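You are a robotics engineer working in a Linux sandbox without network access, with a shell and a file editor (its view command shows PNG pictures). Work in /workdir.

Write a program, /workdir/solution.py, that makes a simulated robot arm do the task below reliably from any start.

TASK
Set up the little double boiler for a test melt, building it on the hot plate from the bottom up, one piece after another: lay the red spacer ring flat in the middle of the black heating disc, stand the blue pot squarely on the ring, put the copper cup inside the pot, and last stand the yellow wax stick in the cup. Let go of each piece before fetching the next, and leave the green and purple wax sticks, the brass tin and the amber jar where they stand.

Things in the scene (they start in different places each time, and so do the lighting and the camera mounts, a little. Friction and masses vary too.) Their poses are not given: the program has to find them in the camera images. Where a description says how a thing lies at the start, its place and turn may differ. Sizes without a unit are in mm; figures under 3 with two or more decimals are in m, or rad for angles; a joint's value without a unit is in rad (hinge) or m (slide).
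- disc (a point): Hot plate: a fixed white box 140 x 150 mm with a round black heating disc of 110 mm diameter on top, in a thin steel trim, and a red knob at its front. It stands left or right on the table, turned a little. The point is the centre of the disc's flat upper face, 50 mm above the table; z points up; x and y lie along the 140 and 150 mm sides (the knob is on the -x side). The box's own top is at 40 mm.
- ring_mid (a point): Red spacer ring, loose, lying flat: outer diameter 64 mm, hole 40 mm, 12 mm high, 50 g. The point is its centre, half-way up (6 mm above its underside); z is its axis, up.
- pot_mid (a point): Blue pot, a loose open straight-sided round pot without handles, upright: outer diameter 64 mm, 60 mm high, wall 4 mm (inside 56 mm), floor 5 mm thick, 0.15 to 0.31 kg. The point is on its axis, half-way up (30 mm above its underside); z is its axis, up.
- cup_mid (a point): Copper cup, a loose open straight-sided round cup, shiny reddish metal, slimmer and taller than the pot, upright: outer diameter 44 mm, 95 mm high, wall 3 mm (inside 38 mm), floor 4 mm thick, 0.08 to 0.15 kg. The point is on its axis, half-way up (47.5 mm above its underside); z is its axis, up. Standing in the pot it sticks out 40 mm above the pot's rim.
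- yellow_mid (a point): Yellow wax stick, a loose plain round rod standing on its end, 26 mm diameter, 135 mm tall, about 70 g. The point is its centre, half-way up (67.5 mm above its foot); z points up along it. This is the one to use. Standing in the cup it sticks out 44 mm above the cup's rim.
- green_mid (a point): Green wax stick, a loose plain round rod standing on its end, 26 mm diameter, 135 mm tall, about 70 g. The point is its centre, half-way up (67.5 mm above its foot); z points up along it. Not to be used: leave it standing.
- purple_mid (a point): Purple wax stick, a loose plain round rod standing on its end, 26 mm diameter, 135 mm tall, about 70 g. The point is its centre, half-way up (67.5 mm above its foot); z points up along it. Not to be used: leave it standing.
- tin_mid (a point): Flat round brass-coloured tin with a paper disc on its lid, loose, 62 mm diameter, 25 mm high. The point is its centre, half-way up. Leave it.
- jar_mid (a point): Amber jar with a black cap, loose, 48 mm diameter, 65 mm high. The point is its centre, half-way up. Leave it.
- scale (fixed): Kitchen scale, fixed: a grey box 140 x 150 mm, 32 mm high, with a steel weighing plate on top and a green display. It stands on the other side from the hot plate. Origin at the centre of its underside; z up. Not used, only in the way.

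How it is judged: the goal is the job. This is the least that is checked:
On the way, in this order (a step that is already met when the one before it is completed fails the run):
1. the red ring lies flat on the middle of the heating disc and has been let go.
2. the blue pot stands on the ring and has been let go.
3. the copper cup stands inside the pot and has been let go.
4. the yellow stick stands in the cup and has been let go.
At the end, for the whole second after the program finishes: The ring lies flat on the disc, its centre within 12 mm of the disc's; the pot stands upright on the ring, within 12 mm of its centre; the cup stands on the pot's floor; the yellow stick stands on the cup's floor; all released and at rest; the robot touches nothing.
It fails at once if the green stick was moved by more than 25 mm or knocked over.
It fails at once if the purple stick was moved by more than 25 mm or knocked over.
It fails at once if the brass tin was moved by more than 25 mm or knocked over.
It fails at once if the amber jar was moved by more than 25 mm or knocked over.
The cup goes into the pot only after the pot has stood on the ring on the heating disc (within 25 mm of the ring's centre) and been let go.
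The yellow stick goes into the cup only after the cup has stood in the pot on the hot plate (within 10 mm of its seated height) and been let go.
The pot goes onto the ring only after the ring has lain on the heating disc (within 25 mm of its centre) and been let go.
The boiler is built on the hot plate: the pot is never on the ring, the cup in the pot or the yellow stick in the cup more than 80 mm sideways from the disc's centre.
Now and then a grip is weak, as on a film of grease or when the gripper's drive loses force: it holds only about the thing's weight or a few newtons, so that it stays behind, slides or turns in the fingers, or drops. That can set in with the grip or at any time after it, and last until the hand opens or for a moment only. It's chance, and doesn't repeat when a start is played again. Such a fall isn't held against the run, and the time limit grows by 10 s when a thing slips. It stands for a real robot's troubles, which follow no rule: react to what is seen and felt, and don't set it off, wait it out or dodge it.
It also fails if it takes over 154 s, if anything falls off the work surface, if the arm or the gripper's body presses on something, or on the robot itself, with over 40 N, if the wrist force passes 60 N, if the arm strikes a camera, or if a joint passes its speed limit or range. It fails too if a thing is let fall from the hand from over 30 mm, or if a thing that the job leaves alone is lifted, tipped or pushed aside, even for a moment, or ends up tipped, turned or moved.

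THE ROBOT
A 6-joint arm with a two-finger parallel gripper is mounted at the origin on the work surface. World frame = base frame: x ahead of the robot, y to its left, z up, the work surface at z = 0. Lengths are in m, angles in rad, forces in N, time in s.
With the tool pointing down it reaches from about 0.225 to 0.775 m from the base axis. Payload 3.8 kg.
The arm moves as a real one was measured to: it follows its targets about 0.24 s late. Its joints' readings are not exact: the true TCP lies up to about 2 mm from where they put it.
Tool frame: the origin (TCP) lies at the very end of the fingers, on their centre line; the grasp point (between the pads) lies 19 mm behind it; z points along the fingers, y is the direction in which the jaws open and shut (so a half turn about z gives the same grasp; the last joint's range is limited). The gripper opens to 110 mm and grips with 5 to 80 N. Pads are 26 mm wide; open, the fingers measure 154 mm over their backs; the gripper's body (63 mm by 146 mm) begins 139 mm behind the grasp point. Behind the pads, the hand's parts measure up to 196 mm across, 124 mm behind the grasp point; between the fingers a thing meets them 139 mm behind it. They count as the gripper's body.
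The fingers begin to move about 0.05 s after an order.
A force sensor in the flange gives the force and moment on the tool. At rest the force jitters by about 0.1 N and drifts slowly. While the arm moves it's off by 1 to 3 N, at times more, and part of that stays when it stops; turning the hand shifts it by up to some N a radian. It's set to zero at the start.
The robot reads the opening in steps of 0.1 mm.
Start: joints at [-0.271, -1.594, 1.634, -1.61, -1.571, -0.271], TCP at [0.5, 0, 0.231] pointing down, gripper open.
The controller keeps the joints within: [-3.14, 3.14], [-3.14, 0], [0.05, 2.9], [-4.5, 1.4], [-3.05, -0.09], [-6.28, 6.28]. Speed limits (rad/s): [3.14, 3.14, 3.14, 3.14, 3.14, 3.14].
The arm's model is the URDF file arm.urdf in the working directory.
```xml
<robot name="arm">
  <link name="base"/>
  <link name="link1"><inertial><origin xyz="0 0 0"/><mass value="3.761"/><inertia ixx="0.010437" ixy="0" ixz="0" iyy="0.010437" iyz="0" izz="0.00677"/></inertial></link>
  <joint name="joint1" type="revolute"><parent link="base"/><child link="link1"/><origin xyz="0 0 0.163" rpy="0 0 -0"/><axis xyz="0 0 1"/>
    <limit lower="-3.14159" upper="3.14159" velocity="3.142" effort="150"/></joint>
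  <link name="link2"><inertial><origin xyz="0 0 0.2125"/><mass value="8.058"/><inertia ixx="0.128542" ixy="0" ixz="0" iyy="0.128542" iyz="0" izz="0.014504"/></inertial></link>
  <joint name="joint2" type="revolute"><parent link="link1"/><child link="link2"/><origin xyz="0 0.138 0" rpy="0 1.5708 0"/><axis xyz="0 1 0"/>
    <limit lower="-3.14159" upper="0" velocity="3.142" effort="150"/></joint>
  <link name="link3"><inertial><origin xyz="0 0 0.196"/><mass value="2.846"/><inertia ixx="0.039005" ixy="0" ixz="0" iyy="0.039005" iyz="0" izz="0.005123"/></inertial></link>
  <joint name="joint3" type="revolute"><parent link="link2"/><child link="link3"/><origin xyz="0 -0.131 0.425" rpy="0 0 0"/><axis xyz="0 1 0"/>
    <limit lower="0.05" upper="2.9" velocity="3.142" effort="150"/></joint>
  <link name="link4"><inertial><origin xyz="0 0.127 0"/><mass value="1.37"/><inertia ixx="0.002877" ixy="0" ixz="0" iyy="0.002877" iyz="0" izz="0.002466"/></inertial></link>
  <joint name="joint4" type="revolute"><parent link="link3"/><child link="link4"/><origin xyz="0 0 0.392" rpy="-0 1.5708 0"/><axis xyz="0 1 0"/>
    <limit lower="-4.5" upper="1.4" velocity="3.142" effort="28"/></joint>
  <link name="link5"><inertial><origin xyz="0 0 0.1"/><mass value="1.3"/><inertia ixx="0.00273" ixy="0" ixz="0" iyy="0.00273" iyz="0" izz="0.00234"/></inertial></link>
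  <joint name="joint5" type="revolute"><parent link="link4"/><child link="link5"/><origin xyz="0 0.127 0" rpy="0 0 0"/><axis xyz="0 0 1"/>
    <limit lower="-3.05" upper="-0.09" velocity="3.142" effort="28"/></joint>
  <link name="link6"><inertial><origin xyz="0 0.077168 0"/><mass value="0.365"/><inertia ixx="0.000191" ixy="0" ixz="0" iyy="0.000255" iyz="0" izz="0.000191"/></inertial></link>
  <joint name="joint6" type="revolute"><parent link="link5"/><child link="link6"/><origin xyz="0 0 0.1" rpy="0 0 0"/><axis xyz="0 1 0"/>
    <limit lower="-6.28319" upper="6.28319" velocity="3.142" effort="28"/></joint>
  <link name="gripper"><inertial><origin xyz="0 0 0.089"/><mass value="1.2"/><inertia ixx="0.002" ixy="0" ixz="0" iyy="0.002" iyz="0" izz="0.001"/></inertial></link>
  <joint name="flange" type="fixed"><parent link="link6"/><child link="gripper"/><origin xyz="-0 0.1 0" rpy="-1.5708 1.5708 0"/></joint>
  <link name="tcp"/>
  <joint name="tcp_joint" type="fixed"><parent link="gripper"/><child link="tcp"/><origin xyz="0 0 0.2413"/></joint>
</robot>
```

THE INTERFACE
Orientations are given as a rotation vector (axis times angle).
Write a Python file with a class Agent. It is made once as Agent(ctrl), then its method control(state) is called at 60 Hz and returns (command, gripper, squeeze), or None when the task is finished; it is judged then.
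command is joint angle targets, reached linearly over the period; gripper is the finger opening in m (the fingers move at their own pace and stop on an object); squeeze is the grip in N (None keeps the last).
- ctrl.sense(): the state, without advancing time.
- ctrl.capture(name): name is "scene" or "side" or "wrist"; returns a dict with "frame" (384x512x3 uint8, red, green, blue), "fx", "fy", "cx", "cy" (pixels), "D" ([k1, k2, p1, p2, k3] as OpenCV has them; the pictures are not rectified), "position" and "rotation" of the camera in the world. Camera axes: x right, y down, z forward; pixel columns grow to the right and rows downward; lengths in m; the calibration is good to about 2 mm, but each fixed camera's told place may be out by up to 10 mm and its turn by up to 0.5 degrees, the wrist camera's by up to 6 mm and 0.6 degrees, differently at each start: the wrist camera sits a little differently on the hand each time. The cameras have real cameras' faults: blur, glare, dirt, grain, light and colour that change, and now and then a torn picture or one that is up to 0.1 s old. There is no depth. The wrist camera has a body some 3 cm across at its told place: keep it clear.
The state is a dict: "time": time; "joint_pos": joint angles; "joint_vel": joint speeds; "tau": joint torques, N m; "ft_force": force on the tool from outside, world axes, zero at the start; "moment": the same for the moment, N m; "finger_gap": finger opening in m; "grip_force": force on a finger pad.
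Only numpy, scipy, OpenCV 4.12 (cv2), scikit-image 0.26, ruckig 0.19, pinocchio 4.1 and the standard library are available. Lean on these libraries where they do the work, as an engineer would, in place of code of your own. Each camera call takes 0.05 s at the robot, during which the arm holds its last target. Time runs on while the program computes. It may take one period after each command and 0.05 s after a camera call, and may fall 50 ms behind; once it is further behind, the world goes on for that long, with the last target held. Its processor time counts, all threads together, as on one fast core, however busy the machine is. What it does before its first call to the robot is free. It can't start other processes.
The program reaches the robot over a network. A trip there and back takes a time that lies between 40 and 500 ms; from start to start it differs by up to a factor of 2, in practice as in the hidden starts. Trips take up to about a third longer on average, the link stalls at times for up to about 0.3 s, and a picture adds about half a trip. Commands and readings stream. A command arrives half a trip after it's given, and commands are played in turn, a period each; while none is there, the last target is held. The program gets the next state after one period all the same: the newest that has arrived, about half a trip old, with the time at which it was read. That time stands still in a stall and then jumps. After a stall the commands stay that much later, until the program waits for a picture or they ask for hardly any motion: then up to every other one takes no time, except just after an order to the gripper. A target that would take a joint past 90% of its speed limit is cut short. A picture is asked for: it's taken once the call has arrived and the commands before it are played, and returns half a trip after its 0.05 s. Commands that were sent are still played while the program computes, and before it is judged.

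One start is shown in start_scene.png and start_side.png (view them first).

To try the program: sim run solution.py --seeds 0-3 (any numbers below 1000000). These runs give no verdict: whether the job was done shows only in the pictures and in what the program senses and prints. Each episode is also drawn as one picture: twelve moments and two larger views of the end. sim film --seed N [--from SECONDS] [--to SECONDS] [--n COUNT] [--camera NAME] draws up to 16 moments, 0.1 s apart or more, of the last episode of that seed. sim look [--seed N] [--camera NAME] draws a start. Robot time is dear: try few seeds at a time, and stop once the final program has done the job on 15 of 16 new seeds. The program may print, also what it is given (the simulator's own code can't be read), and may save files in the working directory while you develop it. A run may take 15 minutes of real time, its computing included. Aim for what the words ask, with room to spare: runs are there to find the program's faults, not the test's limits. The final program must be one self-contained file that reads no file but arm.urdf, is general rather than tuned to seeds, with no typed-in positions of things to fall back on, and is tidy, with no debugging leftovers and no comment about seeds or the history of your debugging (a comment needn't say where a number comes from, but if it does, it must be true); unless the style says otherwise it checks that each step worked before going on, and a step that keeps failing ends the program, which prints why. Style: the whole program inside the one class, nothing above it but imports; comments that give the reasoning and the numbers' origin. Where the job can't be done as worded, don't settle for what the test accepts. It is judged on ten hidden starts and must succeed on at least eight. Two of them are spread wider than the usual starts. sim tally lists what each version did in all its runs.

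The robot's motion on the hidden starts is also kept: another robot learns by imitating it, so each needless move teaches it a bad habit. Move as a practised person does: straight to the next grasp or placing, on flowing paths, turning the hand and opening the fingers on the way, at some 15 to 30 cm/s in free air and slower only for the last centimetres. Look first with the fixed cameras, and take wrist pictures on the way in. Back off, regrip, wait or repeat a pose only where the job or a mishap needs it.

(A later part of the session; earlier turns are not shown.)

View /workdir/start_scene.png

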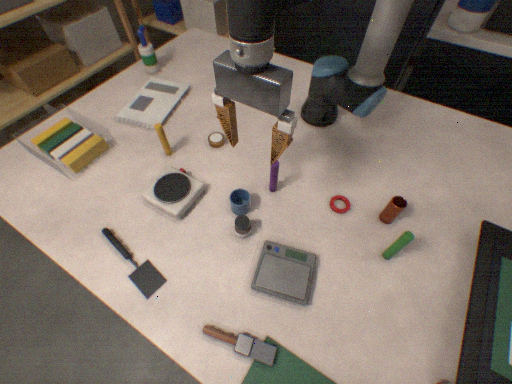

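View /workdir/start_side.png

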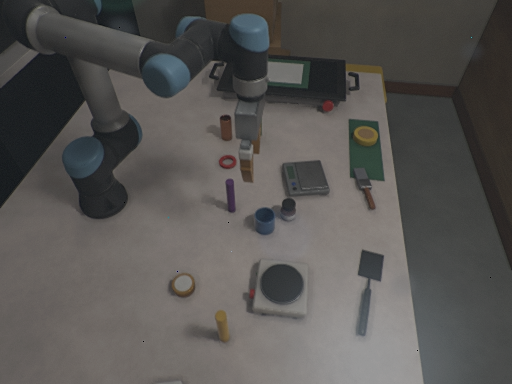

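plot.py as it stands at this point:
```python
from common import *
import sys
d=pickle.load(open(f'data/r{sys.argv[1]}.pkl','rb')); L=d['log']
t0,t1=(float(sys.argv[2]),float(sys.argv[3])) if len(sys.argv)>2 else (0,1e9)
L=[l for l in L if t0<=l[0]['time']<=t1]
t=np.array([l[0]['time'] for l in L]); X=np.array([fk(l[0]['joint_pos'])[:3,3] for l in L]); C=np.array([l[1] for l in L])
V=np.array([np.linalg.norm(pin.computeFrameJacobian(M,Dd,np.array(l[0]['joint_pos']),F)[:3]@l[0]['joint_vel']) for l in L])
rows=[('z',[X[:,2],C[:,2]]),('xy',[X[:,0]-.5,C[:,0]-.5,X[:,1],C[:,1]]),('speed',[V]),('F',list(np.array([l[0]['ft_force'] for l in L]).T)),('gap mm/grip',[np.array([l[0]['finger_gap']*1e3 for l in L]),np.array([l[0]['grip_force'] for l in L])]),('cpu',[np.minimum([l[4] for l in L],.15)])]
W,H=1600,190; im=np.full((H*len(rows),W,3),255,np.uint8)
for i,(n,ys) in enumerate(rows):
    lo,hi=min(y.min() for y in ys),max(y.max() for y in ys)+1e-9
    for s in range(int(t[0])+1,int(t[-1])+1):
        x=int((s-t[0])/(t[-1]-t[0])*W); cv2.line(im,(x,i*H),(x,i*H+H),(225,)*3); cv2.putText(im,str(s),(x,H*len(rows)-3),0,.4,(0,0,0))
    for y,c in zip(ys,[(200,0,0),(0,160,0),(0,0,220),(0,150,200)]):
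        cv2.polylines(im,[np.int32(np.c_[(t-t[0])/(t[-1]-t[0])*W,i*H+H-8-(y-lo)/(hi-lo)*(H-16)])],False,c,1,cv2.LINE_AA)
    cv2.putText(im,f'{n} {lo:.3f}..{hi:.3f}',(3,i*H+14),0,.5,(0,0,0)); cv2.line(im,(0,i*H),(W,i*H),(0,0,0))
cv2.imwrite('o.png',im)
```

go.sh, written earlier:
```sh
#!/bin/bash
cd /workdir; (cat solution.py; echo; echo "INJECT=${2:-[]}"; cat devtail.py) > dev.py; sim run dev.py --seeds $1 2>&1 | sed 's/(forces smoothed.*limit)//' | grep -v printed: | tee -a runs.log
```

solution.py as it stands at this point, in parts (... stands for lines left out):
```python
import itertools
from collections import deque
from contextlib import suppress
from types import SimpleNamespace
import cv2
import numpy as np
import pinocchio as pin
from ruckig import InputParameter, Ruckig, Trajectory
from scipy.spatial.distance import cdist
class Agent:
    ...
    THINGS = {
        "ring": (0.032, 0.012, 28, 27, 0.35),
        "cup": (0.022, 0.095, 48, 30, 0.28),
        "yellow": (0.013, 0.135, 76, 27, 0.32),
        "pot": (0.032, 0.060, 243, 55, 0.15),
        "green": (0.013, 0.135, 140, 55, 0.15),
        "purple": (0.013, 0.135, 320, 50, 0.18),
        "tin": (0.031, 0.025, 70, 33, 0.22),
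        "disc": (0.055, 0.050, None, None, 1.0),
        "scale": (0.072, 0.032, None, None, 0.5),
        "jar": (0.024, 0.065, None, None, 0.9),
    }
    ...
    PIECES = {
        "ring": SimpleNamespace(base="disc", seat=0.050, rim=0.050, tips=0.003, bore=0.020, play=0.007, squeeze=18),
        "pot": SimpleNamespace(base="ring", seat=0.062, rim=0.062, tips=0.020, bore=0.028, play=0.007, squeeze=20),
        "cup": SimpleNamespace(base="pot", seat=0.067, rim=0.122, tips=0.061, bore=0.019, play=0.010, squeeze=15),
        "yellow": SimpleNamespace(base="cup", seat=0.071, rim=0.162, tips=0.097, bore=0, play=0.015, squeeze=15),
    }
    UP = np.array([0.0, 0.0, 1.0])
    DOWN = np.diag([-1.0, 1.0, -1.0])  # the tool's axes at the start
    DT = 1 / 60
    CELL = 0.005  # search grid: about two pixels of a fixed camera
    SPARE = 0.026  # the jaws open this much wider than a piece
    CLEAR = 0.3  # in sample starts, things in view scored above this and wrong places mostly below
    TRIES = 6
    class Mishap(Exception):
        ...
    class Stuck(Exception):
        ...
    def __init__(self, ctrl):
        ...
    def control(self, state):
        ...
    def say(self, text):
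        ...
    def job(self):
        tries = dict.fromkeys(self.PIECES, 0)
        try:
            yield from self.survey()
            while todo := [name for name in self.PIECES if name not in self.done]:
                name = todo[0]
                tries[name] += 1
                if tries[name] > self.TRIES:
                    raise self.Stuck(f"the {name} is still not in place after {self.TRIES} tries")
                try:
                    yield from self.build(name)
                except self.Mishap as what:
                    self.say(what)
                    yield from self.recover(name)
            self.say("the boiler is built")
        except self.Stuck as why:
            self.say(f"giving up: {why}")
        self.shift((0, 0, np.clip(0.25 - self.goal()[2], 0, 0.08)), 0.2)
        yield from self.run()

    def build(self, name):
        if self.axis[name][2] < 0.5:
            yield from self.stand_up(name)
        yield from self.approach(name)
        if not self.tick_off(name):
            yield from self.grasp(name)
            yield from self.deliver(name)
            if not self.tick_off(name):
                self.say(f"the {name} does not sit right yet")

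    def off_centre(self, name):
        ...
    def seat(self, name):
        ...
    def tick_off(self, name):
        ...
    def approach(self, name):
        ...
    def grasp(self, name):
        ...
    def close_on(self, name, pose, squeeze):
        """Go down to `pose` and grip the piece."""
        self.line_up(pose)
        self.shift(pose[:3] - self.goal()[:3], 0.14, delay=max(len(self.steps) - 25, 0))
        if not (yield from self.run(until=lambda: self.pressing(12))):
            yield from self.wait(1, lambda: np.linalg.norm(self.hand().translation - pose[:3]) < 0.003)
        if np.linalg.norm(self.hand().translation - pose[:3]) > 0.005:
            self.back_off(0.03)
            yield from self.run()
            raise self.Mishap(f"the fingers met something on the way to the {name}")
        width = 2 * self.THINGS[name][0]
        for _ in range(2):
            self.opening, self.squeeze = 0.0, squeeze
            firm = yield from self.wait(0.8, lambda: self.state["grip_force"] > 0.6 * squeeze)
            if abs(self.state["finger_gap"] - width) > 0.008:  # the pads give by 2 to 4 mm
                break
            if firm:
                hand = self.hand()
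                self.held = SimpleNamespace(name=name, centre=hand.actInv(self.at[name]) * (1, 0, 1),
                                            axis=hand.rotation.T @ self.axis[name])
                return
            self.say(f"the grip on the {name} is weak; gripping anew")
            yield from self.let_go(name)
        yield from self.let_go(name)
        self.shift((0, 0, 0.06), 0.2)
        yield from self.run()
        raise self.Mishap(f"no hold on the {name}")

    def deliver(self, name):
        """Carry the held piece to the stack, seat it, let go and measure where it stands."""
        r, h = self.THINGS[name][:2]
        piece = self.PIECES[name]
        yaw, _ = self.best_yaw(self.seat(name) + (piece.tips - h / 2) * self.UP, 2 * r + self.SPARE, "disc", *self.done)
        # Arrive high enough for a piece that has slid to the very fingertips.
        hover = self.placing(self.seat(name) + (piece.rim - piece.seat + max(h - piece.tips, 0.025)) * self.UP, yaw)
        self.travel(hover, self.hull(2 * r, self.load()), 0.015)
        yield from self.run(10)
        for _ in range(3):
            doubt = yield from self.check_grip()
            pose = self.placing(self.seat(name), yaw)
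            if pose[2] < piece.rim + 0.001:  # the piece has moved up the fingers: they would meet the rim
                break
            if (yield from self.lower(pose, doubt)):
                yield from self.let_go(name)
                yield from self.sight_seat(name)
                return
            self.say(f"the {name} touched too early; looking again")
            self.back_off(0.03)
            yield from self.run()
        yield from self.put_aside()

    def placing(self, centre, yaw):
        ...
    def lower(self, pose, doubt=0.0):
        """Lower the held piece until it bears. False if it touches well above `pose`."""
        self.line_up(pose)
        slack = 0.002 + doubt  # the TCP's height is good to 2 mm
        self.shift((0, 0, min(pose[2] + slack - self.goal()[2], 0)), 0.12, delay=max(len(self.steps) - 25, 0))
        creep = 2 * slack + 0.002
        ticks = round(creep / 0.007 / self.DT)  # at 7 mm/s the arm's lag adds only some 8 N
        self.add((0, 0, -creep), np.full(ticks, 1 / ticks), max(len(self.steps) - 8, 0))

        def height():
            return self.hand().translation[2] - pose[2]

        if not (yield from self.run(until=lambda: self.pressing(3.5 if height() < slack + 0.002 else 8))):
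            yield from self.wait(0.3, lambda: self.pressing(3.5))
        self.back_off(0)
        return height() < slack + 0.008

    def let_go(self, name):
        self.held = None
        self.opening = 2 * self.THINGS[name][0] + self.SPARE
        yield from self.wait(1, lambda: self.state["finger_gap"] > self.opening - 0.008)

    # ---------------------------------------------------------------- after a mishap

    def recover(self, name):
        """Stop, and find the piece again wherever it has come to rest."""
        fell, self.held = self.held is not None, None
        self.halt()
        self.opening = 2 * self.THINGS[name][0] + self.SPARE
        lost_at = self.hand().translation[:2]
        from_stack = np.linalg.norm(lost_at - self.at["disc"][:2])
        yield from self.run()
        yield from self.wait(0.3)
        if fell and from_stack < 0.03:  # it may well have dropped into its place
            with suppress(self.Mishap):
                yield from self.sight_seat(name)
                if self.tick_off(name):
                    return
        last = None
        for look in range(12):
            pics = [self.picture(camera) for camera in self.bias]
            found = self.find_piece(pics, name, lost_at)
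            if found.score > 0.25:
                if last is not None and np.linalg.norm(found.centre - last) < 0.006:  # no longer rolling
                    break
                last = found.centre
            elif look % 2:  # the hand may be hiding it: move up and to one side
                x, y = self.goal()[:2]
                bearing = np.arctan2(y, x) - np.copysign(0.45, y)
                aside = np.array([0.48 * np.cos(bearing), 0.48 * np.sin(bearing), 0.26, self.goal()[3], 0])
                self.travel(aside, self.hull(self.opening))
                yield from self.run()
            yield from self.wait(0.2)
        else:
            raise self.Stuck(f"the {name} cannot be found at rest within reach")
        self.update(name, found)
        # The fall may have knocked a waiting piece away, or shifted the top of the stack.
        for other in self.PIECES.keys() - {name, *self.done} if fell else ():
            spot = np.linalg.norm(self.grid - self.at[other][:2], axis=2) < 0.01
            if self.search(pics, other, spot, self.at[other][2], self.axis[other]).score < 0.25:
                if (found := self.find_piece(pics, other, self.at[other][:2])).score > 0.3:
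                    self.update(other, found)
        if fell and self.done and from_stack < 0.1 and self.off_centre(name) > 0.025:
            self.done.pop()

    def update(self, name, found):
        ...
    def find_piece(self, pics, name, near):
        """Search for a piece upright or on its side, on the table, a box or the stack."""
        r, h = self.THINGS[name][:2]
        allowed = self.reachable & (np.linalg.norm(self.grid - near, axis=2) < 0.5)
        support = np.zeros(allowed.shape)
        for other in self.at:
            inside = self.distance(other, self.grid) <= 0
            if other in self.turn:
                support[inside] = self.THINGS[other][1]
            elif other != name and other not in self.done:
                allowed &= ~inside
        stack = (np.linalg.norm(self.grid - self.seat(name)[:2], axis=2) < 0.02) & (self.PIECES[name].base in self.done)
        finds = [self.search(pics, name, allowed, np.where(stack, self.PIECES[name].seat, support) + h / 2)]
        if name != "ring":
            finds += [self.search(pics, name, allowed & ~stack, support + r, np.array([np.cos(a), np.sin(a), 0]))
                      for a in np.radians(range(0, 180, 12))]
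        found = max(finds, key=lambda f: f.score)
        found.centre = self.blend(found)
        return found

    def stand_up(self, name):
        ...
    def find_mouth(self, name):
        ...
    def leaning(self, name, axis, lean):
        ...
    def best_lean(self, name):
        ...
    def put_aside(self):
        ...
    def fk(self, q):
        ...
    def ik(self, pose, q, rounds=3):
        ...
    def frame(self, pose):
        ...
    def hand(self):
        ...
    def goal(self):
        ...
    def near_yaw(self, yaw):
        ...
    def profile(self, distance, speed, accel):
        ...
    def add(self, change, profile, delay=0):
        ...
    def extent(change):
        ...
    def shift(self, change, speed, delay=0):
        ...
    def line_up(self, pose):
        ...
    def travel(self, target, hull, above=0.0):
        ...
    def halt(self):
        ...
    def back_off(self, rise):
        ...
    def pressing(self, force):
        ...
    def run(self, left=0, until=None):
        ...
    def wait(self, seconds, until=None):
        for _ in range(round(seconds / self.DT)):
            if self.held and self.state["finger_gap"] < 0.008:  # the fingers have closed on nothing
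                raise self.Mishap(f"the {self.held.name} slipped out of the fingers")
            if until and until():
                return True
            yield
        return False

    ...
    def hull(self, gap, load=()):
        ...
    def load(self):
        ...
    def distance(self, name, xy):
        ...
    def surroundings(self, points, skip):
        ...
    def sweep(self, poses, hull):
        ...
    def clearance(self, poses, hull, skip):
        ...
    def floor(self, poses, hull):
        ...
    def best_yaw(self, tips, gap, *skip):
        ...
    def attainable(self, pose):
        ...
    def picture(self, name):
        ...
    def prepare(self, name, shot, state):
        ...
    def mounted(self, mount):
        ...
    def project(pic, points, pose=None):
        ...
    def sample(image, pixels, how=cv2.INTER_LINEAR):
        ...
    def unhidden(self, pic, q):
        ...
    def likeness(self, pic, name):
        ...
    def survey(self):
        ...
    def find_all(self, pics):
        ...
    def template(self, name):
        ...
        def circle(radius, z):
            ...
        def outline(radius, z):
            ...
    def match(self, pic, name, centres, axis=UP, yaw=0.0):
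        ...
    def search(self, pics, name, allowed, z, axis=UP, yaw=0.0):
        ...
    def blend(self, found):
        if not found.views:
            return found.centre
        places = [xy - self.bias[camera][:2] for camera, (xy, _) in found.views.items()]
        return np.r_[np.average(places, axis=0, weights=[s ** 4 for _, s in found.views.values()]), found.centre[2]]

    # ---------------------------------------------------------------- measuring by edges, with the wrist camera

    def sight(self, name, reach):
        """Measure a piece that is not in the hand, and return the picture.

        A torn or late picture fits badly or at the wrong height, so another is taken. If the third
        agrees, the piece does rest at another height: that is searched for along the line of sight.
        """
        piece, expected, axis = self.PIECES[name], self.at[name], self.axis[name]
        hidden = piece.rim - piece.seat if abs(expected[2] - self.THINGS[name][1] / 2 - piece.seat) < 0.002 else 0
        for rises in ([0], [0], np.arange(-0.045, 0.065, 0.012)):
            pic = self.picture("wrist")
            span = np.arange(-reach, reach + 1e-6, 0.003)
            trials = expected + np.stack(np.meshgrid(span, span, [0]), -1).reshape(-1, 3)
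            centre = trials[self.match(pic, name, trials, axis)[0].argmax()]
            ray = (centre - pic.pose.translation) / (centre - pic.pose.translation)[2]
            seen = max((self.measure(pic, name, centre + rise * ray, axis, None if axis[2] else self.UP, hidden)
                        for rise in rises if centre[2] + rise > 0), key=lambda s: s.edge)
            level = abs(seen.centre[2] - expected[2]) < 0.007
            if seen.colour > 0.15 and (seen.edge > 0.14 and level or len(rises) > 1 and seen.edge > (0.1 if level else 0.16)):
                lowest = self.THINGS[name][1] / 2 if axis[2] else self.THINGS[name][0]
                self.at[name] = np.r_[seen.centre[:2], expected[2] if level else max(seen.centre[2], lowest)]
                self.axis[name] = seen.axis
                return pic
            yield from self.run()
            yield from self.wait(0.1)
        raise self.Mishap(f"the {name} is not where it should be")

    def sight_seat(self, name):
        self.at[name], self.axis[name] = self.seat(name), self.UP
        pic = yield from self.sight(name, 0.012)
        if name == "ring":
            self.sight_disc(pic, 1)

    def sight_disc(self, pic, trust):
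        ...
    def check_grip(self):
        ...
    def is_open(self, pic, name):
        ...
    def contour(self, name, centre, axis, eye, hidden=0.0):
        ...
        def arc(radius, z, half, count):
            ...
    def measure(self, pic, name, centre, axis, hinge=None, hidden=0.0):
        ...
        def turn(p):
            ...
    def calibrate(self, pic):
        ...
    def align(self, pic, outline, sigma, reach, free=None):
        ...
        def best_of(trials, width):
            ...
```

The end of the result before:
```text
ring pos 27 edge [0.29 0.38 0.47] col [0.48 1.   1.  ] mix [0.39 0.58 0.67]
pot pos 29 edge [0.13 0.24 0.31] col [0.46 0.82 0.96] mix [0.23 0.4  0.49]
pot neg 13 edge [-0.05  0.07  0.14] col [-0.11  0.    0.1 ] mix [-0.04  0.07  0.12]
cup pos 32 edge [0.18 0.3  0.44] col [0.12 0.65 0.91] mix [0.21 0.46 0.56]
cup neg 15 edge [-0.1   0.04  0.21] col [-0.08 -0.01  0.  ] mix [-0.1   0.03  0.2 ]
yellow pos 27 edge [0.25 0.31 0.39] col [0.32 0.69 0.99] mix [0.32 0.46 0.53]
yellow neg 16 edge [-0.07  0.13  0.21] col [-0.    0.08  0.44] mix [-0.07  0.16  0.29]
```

```bash
cd /workdir; python - <<'E'
s=open('solution.py').read()
def rep(a,b):
    global s
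    assert s.count(a)==1,(s.count(a),a)
    s=s.replace(a,b)
rep("""            if seen.colour > 0.15 and (seen.edge > 0.14 and level or len(rises) > 1 and seen.edge > (0.1 if level else 0.16)):
""","""            likely = seen.edge + 0.2 * seen.colour if seen.colour > 0.06 else 0
            if likely > least if level else len(rises) > 1 and likely > least + 0.08:
""")
rep("def sight(self, name, reach):","def sight(self, name, reach, least=0.17):")
rep("""        agrees, the piece does rest at another height: that is searched for along the line of sight.
""","""        agrees, the piece does rest at another height: that is searched for along the line of sight.
        In sample pictures a piece that was there scored 0.21 or more, and an empty place up to 0.29
        (typically 0.1), so `least` is raised where there is reason to doubt.
""")
rep("def sight_seat(self, name):","def sight_seat(self, name, **strictness):")
rep("self.sight(name, 0.012)","self.sight(name, 0.012, **strictness)")
rep("""                yield from self.sight_seat(name)
                if self.tick_off""","""                yield from self.sight_seat(name, least=0.33)
                if self.tick_off""")
rep("""            if self.held and self.state["finger_gap"] < 0.008:  # the fingers have closed on nothing
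""","""            if self.held and self.state["finger_gap"] < self.opening + 0.003 and self.state["grip_force"] < 1:
""")
rep("""            self.opening, self.squeeze = 0.0, squeeze
""","""            # Not shut all the way: if the piece is lost, the tips must not close into its opening.
            self.opening, self.squeeze = width - 0.011, squeeze
""")
rep("""            if abs(self.state["finger_gap"] - width) > 0.008:  # the pads give by 2 to 4 mm
""","""            if abs(self.state["finger_gap"] - width) > 0.007:  # the pads give by 2 to 4 mm
""")
rep("""        self.halt()
        self.opening = 2 * self.THINGS[name][0] + self.SPARE
        lost_at = self.hand().translation[:2]
        from_stack = np.linalg.norm(lost_at - self.at["disc"][:2])
        yield from self.run()
        yield from self.wait(0.3)
""","""        self.opening = 2 * self.THINGS[name][0] + self.SPARE
        lost_at = self.hand().translation[:2]
        from_stack = np.linalg.norm(lost_at - self.at["disc"][:2])
        if fell and np.linalg.norm(self.goal()[:2] - lost_at) < 0.01:  # going down: keep the tips off the piece
            self.back_off(0.02)
        else:
            self.halt()
        yield from self.run()
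        yield from self.wait(0.3)
        yield from self.let_go(name)
""")
rep("""        yield from self.wait(1, lambda: self.state["finger_gap"] > self.opening - 0.008)
""","""        if not (yield from self.wait(1.5, lambda: self.state["finger_gap"] > self.opening - 0.014)):
            raise self.Stuck(f"the fingers are caught and will not open from the {name}")
""")
open('solution.py','w').write(s)
E
./go.sh 17 "[('ring',-.04,15,.004),('pot',-.07,20,.004),('cup',-.07,20,.004),('yellow',-.075,20,.004)]"; python plot.py $(tail -5 runs.log | grep -o 'KEY [0-9i]*' | cut -d' ' -f2)
```

View /workdir/o.png

```text
seed 17: ran (47.37 s, 1.25 s of it while the program computed)
  peaks : {'wrist_N': 31.46, 'joint_speed': 0.4}
       [dev] 3.91 grip force LOW 7.4 gap 60.5
       [dev] 3.94 grip force end 18.7 gap 58.7
       [dev] 6.27 grip force LOW 0.0 gap 66.1
       [dev] injected ring 6.45
      6.7 s: the ring slipped out of the fingers
       [dev] 6.67 grip force end 0.0 gap 56.0
      7.7 s: the ring is in place, 3 mm off centre
       [dev] 12.33 grip force LOW 0.0 gap 67.9
       [dev] injected pot 12.57
     12.8 s: the pot slipped out of the fingers
       [dev] 12.78 grip force end 0.0 gap 56.0
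     15.0 s: the pot is upright at [0.625 0.164 0.08 ]
     17.1 s: the ring is in place, 4 mm off centre
     22.9 s: the pot is in place, 1 mm off centre
       [dev] 31.54 grip force LOW 1.2 gap 44.1
       [dev] injected cup 31.73
       [dev] 31.89 grip force end 12.1 gap 41.6
     31.9 s: the cup touched too early; looking again
     32.7 s: the cup has slid 11 mm and turned 0 degrees
     34.7 s: the cup is in place, 0 mm off centre
       [dev] 40.58 grip force LOW 0.1 gap 25.2
       [dev] injected yellow 40.77
       [dev] 40.95 grip force end 15.3 gap 21.9
     41.0 s: the yellow touched too early; looking again
     41.7 s: the yellow has slid 20 mm and turned 0 degrees
     44.5 s: the yellow is in place, 4 mm off centre
     44.5 s: the boiler is built
    KEY 875096i pics 29 d36/83/7 r42/100/-2 d33/38/2 r34/83/-4 r43/100/0 d35/64/2 p31/92/2 p24/41/10 p28/74/3 r28/62/-5 p32/90/13 p30/94/12 p31/93/10 p30/45/-0 p27/75/1 c37/92/1 c28/41/-0 c28/36/19 c30/66/-0 y36/92/-2 y38/40/-3 y27/45/-10 y38/56/-1
seed 17 drawn, picture: /workdir/pics/film_62_17.png
1 run
```

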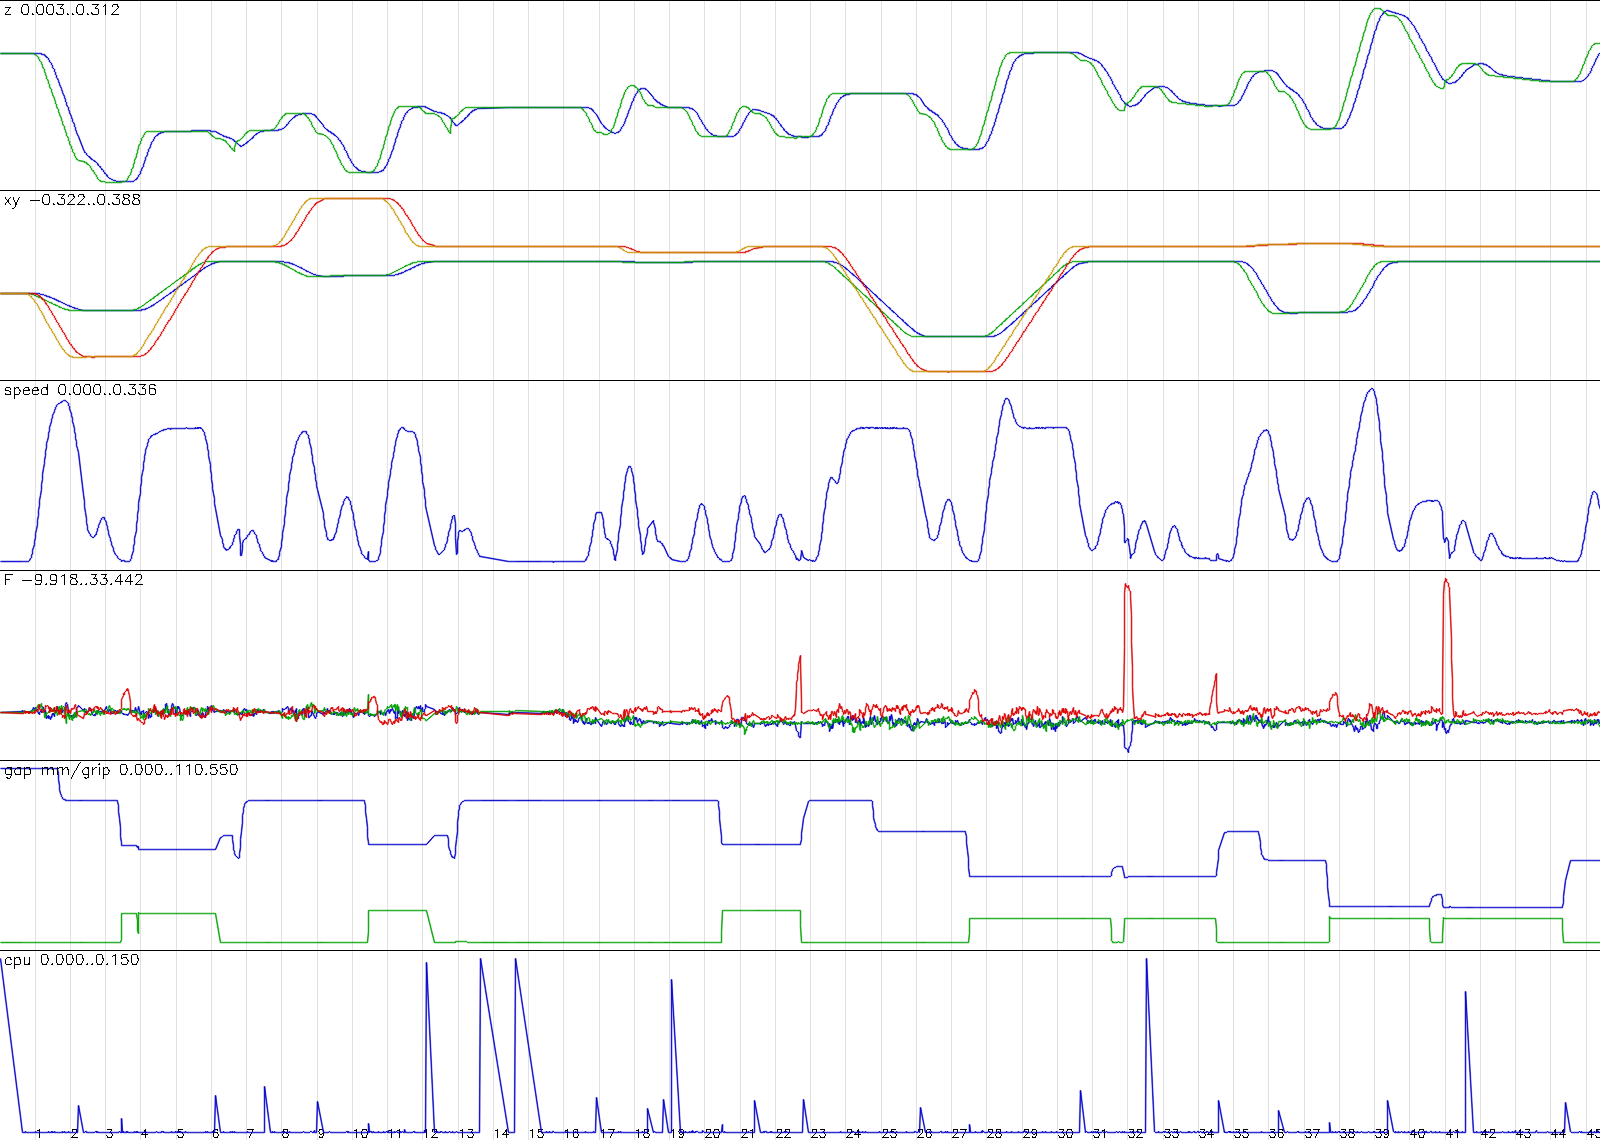

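```bash
cd /workdir; python - <<'E'
s=open('solution.py').read()
def rep(a,b):
    global s
    assert s.count(a)==1,(s.count(a),a)
    s=s.replace(a,b)
rep("""                if self.tick_off(name):
                    return
""","""                self.tick_off(name)
                return
""")
rep("self.off_centre(name) > 0.025:","self.off_centre(name) > 0.055:")
rep("axis=2) < 0.02) & (self.PIECES","axis=2) < 0.03) & (self.PIECES")
rep("for other in self.PIECES.keys() - {name, *self.done} if fell else ():","for other in [piece for piece in self.PIECES if fell and piece not in (name, *self.done)]:")
rep("""            if (yield from self.lower(pose, doubt)):
""","""            # A piece that slid on the way down bears early, by no more than the length it was held by.
            # One that touches higher still has met the rim.
            if (yield from self.lower(pose, doubt)) < h - piece.tips + 0.005 + doubt:
""")
rep("until it bears. False if it touches well above `pose`.","until it bears, and return how far above `pose` that is.")
rep("slack + 0.002 else 8)","slack + 0.002 else 10)")
rep("        return height() < slack + 0.008\n","        return height()\n")
rep("""            self.say(f"giving up: {why}")
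""","""            self.say(f"giving up: {why}")
            self.held = None
""")
open('solution.py','w').write(s)
E
awk 'length>120{print FILENAME": "FNR": "length}' solution.py; sed -n 1,480p solution.py
```

```text
solution.py: 335: 122
solution.py: 677: 127
solution.py: 678: 123
solution.py: 729: 127
solution.py: 912: 144
solution.py: 950: 129
solution.py: 973: 123
solution.py: 976: 122
solution.py: 980: 130
solution.py: 1015: 125
import itertools
from collections import deque
from contextlib import suppress
from types import SimpleNamespace

import cv2
import numpy as np
import pinocchio as pin
from ruckig import InputParameter, Ruckig, Trajectory
from scipy.spatial.distance import cdist


class Agent:
    """Builds the double boiler: ring on disc, pot on ring, cup in pot, yellow stick in cup.

    The job is one generator, which control() advances a period at a time. A hand pose is
    (x, y, z, yaw, pitch): the fingertips' place, and a turn about the vertical and then about the
    jaws' axis, away from pointing straight down. Lengths are in m.
    """

    # Radius and height are the task's. Hue, spread (degrees) and strength describe a thing's colour
    # against the table's, as measured in sample pictures; things without a hue are found as dark
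    # patches. The survey takes them in this order, the most distinctive first.
    THINGS = {
        "ring": (0.032, 0.012, 28, 27, 0.35),
        "cup": (0.022, 0.095, 48, 30, 0.28),
        "yellow": (0.013, 0.135, 76, 27, 0.32),
        "pot": (0.032, 0.060, 243, 55, 0.15),
        "green": (0.013, 0.135, 140, 55, 0.15),
        "purple": (0.013, 0.135, 320, 50, 0.18),
        "tin": (0.031, 0.025, 70, 33, 0.22),
        "disc": (0.055, 0.050, None, None, 1.0),
        "scale": (0.072, 0.032, None, None, 0.5),
        "jar": (0.024, 0.065, None, None, 0.9),
    }
    # seat: height of the piece's underside in the stack; rim: height of what it must pass over
    # (both summed from the task's sizes). tips: fingertips above its underside, which leaves 6 mm
    # over the rim when it is seated. play: how far off centre it may sit (the job allows ring and
    # pot 12 mm; cup and stick have 6 mm of room, and the stick can lean). The squeeze holds several
    # times the weight, yet lets a piece that meets a rim slide before the wrist is overloaded.
    PIECES = {
        "ring": SimpleNamespace(base="disc", seat=0.050, rim=0.050, tips=0.003, bore=0.020, play=0.007, squeeze=18),
        "pot": SimpleNamespace(base="ring", seat=0.062, rim=0.062, tips=0.020, bore=0.028, play=0.007, squeeze=20),
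        "cup": SimpleNamespace(base="pot", seat=0.067, rim=0.122, tips=0.061, bore=0.019, play=0.010, squeeze=15),
        "yellow": SimpleNamespace(base="cup", seat=0.071, rim=0.162, tips=0.097, bore=0, play=0.015, squeeze=15),
    }
    UP = np.array([0.0, 0.0, 1.0])
    DOWN = np.diag([-1.0, 1.0, -1.0])  # the tool's axes at the start
    DT = 1 / 60
    CELL = 0.005  # search grid: about two pixels of a fixed camera
    SPARE = 0.026  # the jaws open this much wider than a piece
    CLEAR = 0.3  # in sample starts, things in view scored above this and wrong places mostly below
    TRIES = 6

    class Mishap(Exception):
        """A step did not work; look again and retry."""

    class Stuck(Exception):
        """The job cannot go on."""

    def __init__(self, ctrl):
        self.ctrl = ctrl
        cv2.setNumThreads(1)
        self.model = pin.buildModelFromUrdf("arm.urdf")
        self.data = self.model.createData()
        self.tcp = self.model.getFrameId("tcp")
        self.grid = np.stack(np.meshgrid(np.arange(0.05, 0.8, self.CELL), np.arange(-0.55, 0.55, self.CELL),
                                         indexing="ij"), -1)
        reach = np.linalg.norm(self.grid, axis=2)
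        self.reachable = (reach > 0.225) & (reach < 0.785)
        self.eye = None  # the wrist camera on the hand, as told
        self.mount = np.zeros(6)  # its measured shift and turn from there
        self.bias = {name: np.zeros(3) for name in ("scene", "side", "wrist")}
        self.cameras = {}
        self.at = {}  # centre of each thing
        self.axis = dict.fromkeys(self.THINGS, self.UP)
        self.turn = {}  # yaw of the two boxes
        self.done = []
        self.held = None
        self.state = ctrl.sense()
        self.push = deque(maxlen=30)  # the last half second of upward force on the tool
        self.q = np.array(self.state["joint_pos"])
        self.pose = np.r_[self.fk(self.q).translation, 0, 0]
        self.steps = np.zeros((0, 5))  # planned changes of the pose, a row per period
        self.opening, self.squeeze = 0.11, 20
        self.script = self.job()

    def control(self, state):
        self.state = state
        self.push.append(state["ft_force"][2])
        try:
            next(self.script)
        except StopIteration:
            return None
        if len(self.steps):
            # Near a singularity, take only as much of the step as the joints can at 60% of their limit.
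            change = self.ik(self.pose + self.steps[0], self.q)[0] - self.q
            share = 1 / max(1, (np.abs(change) / (0.6 * self.DT * self.model.velocityLimit)).max())
            self.pose, self.q = self.pose + share * self.steps[0], self.q + share * change
            self.steps[0] *= 1 - share
            self.steps = self.steps[int(share == 1):]
        return self.q, self.opening, self.squeeze

    def say(self, text):
        print(f"{self.state['time']:5.1f} s: {text}")

    # ---------------------------------------------------------------- the job

    def job(self):
        tries = dict.fromkeys(self.PIECES, 0)
        try:
            yield from self.survey()
            while todo := [name for name in self.PIECES if name not in self.done]:
                name = todo[0]
                tries[name] += 1
                if tries[name] > self.TRIES:
                    raise self.Stuck(f"the {name} is still not in place after {self.TRIES} tries")
                try:
                    yield from self.build(name)
                except self.Mishap as what:
                    self.say(what)
                    yield from self.recover(name)
            self.say("the boiler is built")
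        except self.Stuck as why:
            self.say(f"giving up: {why}")
            self.held = None
        self.shift((0, 0, np.clip(0.25 - self.goal()[2], 0, 0.08)), 0.2)
        yield from self.run()

    def build(self, name):
        if self.axis[name][2] < 0.5:
            yield from self.stand_up(name)
        yield from self.approach(name)
        if not self.tick_off(name):
            yield from self.grasp(name)
            yield from self.deliver(name)
            if not self.tick_off(name):
                self.say(f"the {name} does not sit right yet")

    def off_centre(self, name):
        return np.linalg.norm((self.at[name] - self.at[self.PIECES[name].base])[:2])

    def seat(self, name):
        """Where the piece's centre belongs, on what is below it now."""
        piece = self.PIECES[name]
        return np.r_[self.at[piece.base][:2], piece.seat + self.THINGS[name][1] / 2]

    def tick_off(self, name):
        """Count a piece as done if it was just measured in its place."""
        if self.off_centre(name) < self.PIECES[name].play and abs(self.at[name][2] - self.seat(name)[2]) < 0.008:
            self.done.append(name)
            self.say(f"the {name} is in place, {1000 * self.off_centre(name):.0f} mm off centre")
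        return name in self.done

    def approach(self, name):
        """Bring the open hand over a standing piece, and measure the piece on the way in."""
        r, h = self.THINGS[name][:2]
        gap = 2 * r + self.SPARE
        grip = self.at[name] + (self.PIECES[name].tips - h / 2) * self.UP
        yaw, room = self.best_yaw(grip, gap, name)
        gap -= np.clip(2 * (0.008 - room), 0, self.SPARE / 2)  # open less in a tight spot
        self.travel(np.r_[self.at[name] + (h / 2 + 0.025) * self.UP, yaw, 0], self.hull(max(gap, self.opening)), 0.04)
        yield from self.run(len(self.steps) // 2)
        self.opening = gap
        yield from self.run(12)
        yield from self.sight(name, 0.021)

    def grasp(self, name):
        h = self.THINGS[name][1]
        grip = self.at[name] + (self.PIECES[name].tips - h / 2) * self.UP
        yield from self.close_on(name, np.r_[grip, self.goal()[3:]], self.PIECES[name].squeeze)

    def close_on(self, name, pose, squeeze):
        """Go down to `pose` and grip the piece."""
        self.line_up(pose)
        self.shift(pose[:3] - self.goal()[:3], 0.14, delay=max(len(self.steps) - 25, 0))
        if not (yield from self.run(until=lambda: self.pressing(12))):
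            yield from self.wait(1, lambda: np.linalg.norm(self.hand().translation - pose[:3]) < 0.003)
        if np.linalg.norm(self.hand().translation - pose[:3]) > 0.005:
            self.back_off(0.03)
            yield from self.run()
            raise self.Mishap(f"the fingers met something on the way to the {name}")
        width = 2 * self.THINGS[name][0]
        for _ in range(2):
            # Not shut all the way: if the piece is lost, the tips must not close into its opening.
            self.opening, self.squeeze = width - 0.011, squeeze
            firm = yield from self.wait(0.8, lambda: self.state["grip_force"] > 0.6 * squeeze)
            if abs(self.state["finger_gap"] - width) > 0.007:  # the pads give by 2 to 4 mm
                break
            if firm:
                hand = self.hand()
                self.held = SimpleNamespace(name=name, centre=hand.actInv(self.at[name]) * (1, 0, 1),
                                            axis=hand.rotation.T @ self.axis[name])
                return
            self.say(f"the grip on the {name} is weak; gripping anew")
            yield from self.let_go(name)
        yield from self.let_go(name)
        self.shift((0, 0, 0.06), 0.2)
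        yield from self.run()
        raise self.Mishap(f"no hold on the {name}")

    def deliver(self, name):
        """Carry the held piece to the stack, seat it, let go and measure where it stands."""
        r, h = self.THINGS[name][:2]
        piece = self.PIECES[name]
        yaw, _ = self.best_yaw(self.seat(name) + (piece.tips - h / 2) * self.UP, 2 * r + self.SPARE, "disc", *self.done)
        # Arrive high enough for a piece that has slid to the very fingertips.
        hover = self.placing(self.seat(name) + (piece.rim - piece.seat + max(h - piece.tips, 0.025)) * self.UP, yaw)
        self.travel(hover, self.hull(2 * r, self.load()), 0.015)
        yield from self.run(10)
        for _ in range(3):
            doubt = yield from self.check_grip()
            pose = self.placing(self.seat(name), yaw)
            if pose[2] < piece.rim + 0.001:  # the piece has moved up the fingers: they would meet the rim
                break
            # A piece that slid on the way down bears early, by no more than the length it was held by.
            # One that touches higher still has met the rim.
            if (yield from self.lower(pose, doubt)) < h - piece.tips + 0.005 + doubt:
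                yield from self.let_go(name)
                yield from self.sight_seat(name)
                return
            self.say(f"the {name} touched too early; looking again")
            self.back_off(0.03)
            yield from self.run()
        yield from self.put_aside()

    def placing(self, centre, yaw):
        """The hand pose that holds the piece upright with its centre at `centre`."""
        x, _, z = self.DOWN @ self.held.axis
        pose = np.array([0, 0, 0, yaw, -np.arctan2(x, z)])
        pose[:3] = centre - self.frame(pose).rotation @ self.held.centre
        return pose

    def lower(self, pose, doubt=0.0):
        """Lower the held piece until it bears, and return how far above `pose` that is."""
        self.line_up(pose)
        slack = 0.002 + doubt  # the TCP's height is good to 2 mm
        self.shift((0, 0, min(pose[2] + slack - self.goal()[2], 0)), 0.12, delay=max(len(self.steps) - 25, 0))
        creep = 2 * slack + 0.002
        ticks = round(creep / 0.007 / self.DT)  # at 7 mm/s the arm's lag adds only some 8 N
        self.add((0, 0, -creep), np.full(ticks, 1 / ticks), max(len(self.steps) - 8, 0))

        def height():
            return self.hand().translation[2] - pose[2]

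        if not (yield from self.run(until=lambda: self.pressing(3.5 if height() < slack + 0.002 else 10))):
            yield from self.wait(0.3, lambda: self.pressing(3.5))
        self.back_off(0)
        return height()

    def let_go(self, name):
        self.held = None
        self.opening = 2 * self.THINGS[name][0] + self.SPARE
        if not (yield from self.wait(1.5, lambda: self.state["finger_gap"] > self.opening - 0.014)):
            raise self.Stuck(f"the fingers are caught and will not open from the {name}")

    # ---------------------------------------------------------------- after a mishap

    def recover(self, name):
        """Stop, and find the piece again wherever it has come to rest."""
        fell, self.held = self.held is not None, None
        self.opening = 2 * self.THINGS[name][0] + self.SPARE
        lost_at = self.hand().translation[:2]
        from_stack = np.linalg.norm(lost_at - self.at["disc"][:2])
        if fell and np.linalg.norm(self.goal()[:2] - lost_at) < 0.01:  # going down: keep the tips off the piece
            self.back_off(0.02)
        else:
            self.halt()
        yield from self.run()
        yield from self.wait(0.3)
        yield from self.let_go(name)
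        if fell and from_stack < 0.03:  # it may well have dropped into its place
            with suppress(self.Mishap):
                yield from self.sight_seat(name, least=0.33)
                self.tick_off(name)
                return
        last = None
        for look in range(12):
            pics = [self.picture(camera) for camera in self.bias]
            found = self.find_piece(pics, name, lost_at)
            if found.score > 0.25:
                if last is not None and np.linalg.norm(found.centre - last) < 0.006:  # no longer rolling
                    break
                last = found.centre
            elif look % 2:  # the hand may be hiding it: move up and to one side
                x, y = self.goal()[:2]
                bearing = np.arctan2(y, x) - np.copysign(0.45, y)
                aside = np.array([0.48 * np.cos(bearing), 0.48 * np.sin(bearing), 0.26, self.goal()[3], 0])
                self.travel(aside, self.hull(self.opening))
                yield from self.run()
            yield from self.wait(0.2)
        else:
            raise self.Stuck(f"the {name} cannot be found at rest within reach")
        self.update(name, found)
        # The fall may have knocked a waiting piece away, or shifted the top of the stack.
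        for other in [piece for piece in self.PIECES if fell and piece not in (name, *self.done)]:
            spot = np.linalg.norm(self.grid - self.at[other][:2], axis=2) < 0.01
            if self.search(pics, other, spot, self.at[other][2], self.axis[other]).score < 0.25:
                if (found := self.find_piece(pics, other, self.at[other][:2])).score > 0.3:
                    self.update(other, found)
        if fell and self.done and from_stack < 0.1 and self.off_centre(name) > 0.055:
            self.done.pop()

    def update(self, name, found):
        self.at[name], self.axis[name] = found.centre, found.axis
        self.say(f"the {name} is {'upright' if found.axis[2] else 'on its side'} at {found.centre.round(3)}")

    def find_piece(self, pics, name, near):
        """Search for a piece upright or on its side, on the table, a box or the stack."""
        r, h = self.THINGS[name][:2]
        allowed = self.reachable & (np.linalg.norm(self.grid - near, axis=2) < 0.5)
        support = np.zeros(allowed.shape)
        for other in self.at:
            inside = self.distance(other, self.grid) <= 0
            if other in self.turn:
                support[inside] = self.THINGS[other][1]
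            elif other != name and other not in self.done:
                allowed &= ~inside
        stack = (np.linalg.norm(self.grid - self.seat(name)[:2], axis=2) < 0.03) & (self.PIECES[name].base in self.done)
        finds = [self.search(pics, name, allowed, np.where(stack, self.PIECES[name].seat, support) + h / 2)]
        if name != "ring":
            finds += [self.search(pics, name, allowed & ~stack, support + r, np.array([np.cos(a), np.sin(a), 0]))
                      for a in np.radians(range(0, 180, 12))]
        found = max(finds, key=lambda f: f.score)
        found.centre = self.blend(found)
        return found

    def stand_up(self, name):
        """Grip a fallen piece with the hand leaning over its top end, and lean the other way to right it."""
        r = self.THINGS[name][0]
        self.opening = 2 * r + self.SPARE
        if self.PIECES[name].bore:
            yield from self.find_mouth(name)
        self.axis[name], lean = self.best_lean(name)
        self.travel(self.leaning(name, self.axis[name], lean) + (0, 0, 2 * r + 0.03, 0, 0), self.hull(self.opening), 0.02)
        yield from self.run()
        yield from self.wait(0.2)
        yield from self.sight(name, 0.03)
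        pose = self.leaning(name, self.axis[name], lean)
        pose[3] = np.unwrap([self.goal()[3], pose[3]])[1]
        yield from self.close_on(name, pose, 30)  # firmer, as the piece now hangs off to one side
        yield from self.put_aside()

    def find_mouth(self, name):
        """Look at one end of a fallen pot or cup from some 40 degrees, and point its axis at the open end."""
        hull = self.hull(self.opening)
        views = []
        for lean, end in itertools.product((0.5, 0.25, 0), (1, -1)):
            axis = end * self.axis[name]
            pose = np.r_[self.at[name] + 0.1 * axis + 0.11 * self.UP, self.near_yaw(np.arctan2(axis[1], axis[0])), lean]
            pose[2] = max(pose[2], self.floor(pose[None], hull)[0])
            views.append((abs(pose[3] - self.goal()[3]) - 20 * lean, pose, axis))
        for _, pose, axis in sorted(views, key=lambda view: view[0]):
            if self.attainable(pose):
                break
        else:
            raise self.Stuck(f"cannot get a look into the fallen {name}")
        self.axis[name] = axis
        self.travel(pose, hull)
        yield from self.run()
        yield from self.wait(0.2)
        pic = yield from self.sight(name, 0.03)
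        if not self.is_open(pic, name):
            self.axis[name] = -self.axis[name]

    def leaning(self, name, axis, lean):
        """The hand pose for gripping a lying piece 25 mm from its top end; the lean's sign picks the camera's side."""
        r, h = self.THINGS[name][:2]
        heading = np.sign(lean) * axis
        pose = np.r_[self.at[name] + (h / 2 - 0.025) * axis, self.near_yaw(np.arctan2(heading[1], heading[0])), lean]
        # The tips pass the axis by 12 mm, unless their 13 mm corners would come within 4.5 mm of the table.
        depth = min(0.012, (r - 0.0045 - 0.013 * abs(np.sin(lean))) / np.cos(lean))
        pose[:3] += depth * self.frame(pose).rotation[:, 2]
        return pose

    def best_lean(self, name):
        """Which end to take as the top, and the lean: near 45 degrees, so that it is as much the other way after."""
        ends = (1,) if self.PIECES[name].bore else (1, -1)  # a stick stands on either end
        options = [(end * self.axis[name], sign * lean) for end in ends for sign in (1, -1)
                   for lean in np.radians((10, 18, 30, 45, 60))]
        poses = np.array([self.leaning(name, *option) for option in options])
        under = [box for box in self.turn if self.distance(box, self.at[name][:2]) <= 0]
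        room = self.clearance(poses, self.hull(self.opening), [name, *under])
        cost = (0.008 * np.abs(np.abs(poses[:, 4]) - np.pi / 4) + 0.002 * np.abs(poses - self.goal())[:, 3:].sum(1)
                - np.minimum(room, 0.015))
        for i in np.argsort(cost):
            if room[i] > 0.002 and self.attainable(poses[i]):
                return options[i]
        raise self.Stuck(f"there is no room to grip the fallen {name}")

    def put_aside(self):
        """Stand the held piece on a free patch of table, to be gripped anew from above."""
        name = self.held.name
        r, h = self.THINGS[name][:2]
        here = self.goal()
        spots = self.grid[::6, ::6].reshape(-1, 2)
        free = np.min([self.distance(other, spots) for other in self.at if other != name], axis=0)
        # The middle of the arm's reach, no further out than the hot plate and clear of everything.
        spots = spots[(free > r + 0.055) & (np.linalg.norm(spots, axis=1) > 0.35) & (np.abs(spots[:, 1]) < 0.4)
                      & (np.linalg.norm(spots, axis=1) < np.linalg.norm(self.at["disc"][:2]))]
        options = [(spot, self.near_yaw(here[3] + turn)) for spot in spots for turn in np.radians(range(-180, 180, 30))]
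        options.sort(key=lambda o: np.linalg.norm(o[0] - here[:2]) + 0.1 * abs(o[1] - here[3]))
        hull = self.hull(2 * r + self.SPARE)
        for spot, yaw in options:
            pose = self.placing(np.r_[spot, h / 2], yaw)
            if self.clearance(pose[None], hull, [name])[0] > 0.02 and self.attainable(pose):
                break
        else:
            raise self.Stuck(f"there is no room to stand the {name} down")
        self.travel(pose + (0, 0, 0.03, 0, 0), self.hull(2 * r, self.load()), 0.01)
        yield from self.run()
        doubt = yield from self.check_grip()
        yield from self.lower(self.placing(np.r_[spot, h / 2], yaw), doubt + 0.003)
        yield from self.let_go(name)
        self.at[name], self.axis[name] = np.r_[spot, h / 2], self.UP
        self.say(f"the {name} is stood down at {self.at[name].round(3)}")

    # ---------------------------------------------------------------- moving

    def fk(self, q):
        pin.framesForwardKinematics(self.model, self.data, np.asarray(q))
        return self.data.oMf[self.tcp].copy()

    def ik(self, pose, q, rounds=3):
        goal = self.frame(pose)
        low, high = self.model.lowerPositionLimit + 0.03, self.model.upperPositionLimit - 0.03
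        for _ in range(rounds):
            error = pin.log6(self.fk(q).actInv(goal)).vector
            jac = pin.computeFrameJacobian(self.model, self.data, q, self.tcp)
            step = jac.T @ np.linalg.solve(jac @ jac.T + 1e-5 * np.eye(6), error)
            q = np.clip(q + step / max(1, np.abs(step).max() / 0.4), low, high)
        return q, np.linalg.norm(error)

    def frame(self, pose):
        return pin.SE3(pin.rpy.rpyToMatrix(0, pose[4], pose[3]) @ self.DOWN, np.array(pose[:3]))

    def hand(self):
        return self.fk(self.state["joint_pos"])

    def goal(self):
        return self.pose + self.steps.sum(0)

    def near_yaw(self, yaw):
        """The same heading within half a turn of the arm's own, which keeps the last joint in range."""
        bearing = np.arctan2(*self.goal()[1::-1])
        return bearing + (yaw - bearing + np.pi) % (2 * np.pi) - np.pi

    def profile(self, distance, speed, accel):
        """The share of a jerk-limited move that falls in each period."""
        if distance < 1e-6:
            return np.ones(1)
        wish, curve = InputParameter(1), Trajectory(1)
        wish.target_position = [distance]
        wish.max_velocity, wish.max_acceleration, wish.max_jerk = [speed], [accel], [7 * accel]
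        Ruckig(1).calculate(wish, curve)
        times = np.linspace(0, curve.duration, int(curve.duration / self.DT) + 2)
        return np.diff([curve.at_time(t)[0][0] for t in times]) / distance

    def add(self, change, profile, delay=0):
        """Lay a move over those already planned; overlapping moves round each other's corners."""
        end = delay + len(profile)
        self.steps = np.pad(self.steps, ((0, max(end - len(self.steps), 0)), (0, 0)))
        self.steps[delay:end, :len(change)] += np.outer(profile, change)

    @staticmethod
    def extent(change):
        """A move's length, with turns counted so that 0.25 m/s is about 1.2 rad/s of yaw or 0.7 of pitch."""
        return max(np.linalg.norm(change[:3]), *(np.abs(change[3:]) * (0.2, 0.35)[:len(change) - 3]), 0)

    def shift(self, change, speed, delay=0):
        self.add(change, self.profile(self.extent(change), speed, 0.6), delay)

    def line_up(self, pose):
        self.shift((pose - self.goal()) * (1, 1, 0, 1, 1), 0.05)

    def travel(self, target, hull, above=0.0):
        """Rise, cross and sink to `target` as one arc, overlapping the three as far as things allow."""
        start = self.goal()
        change = (target - start) * (1, 1, 0, 1, 1)
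        across = self.profile(self.extent(change), 0.26, 0.7)
```

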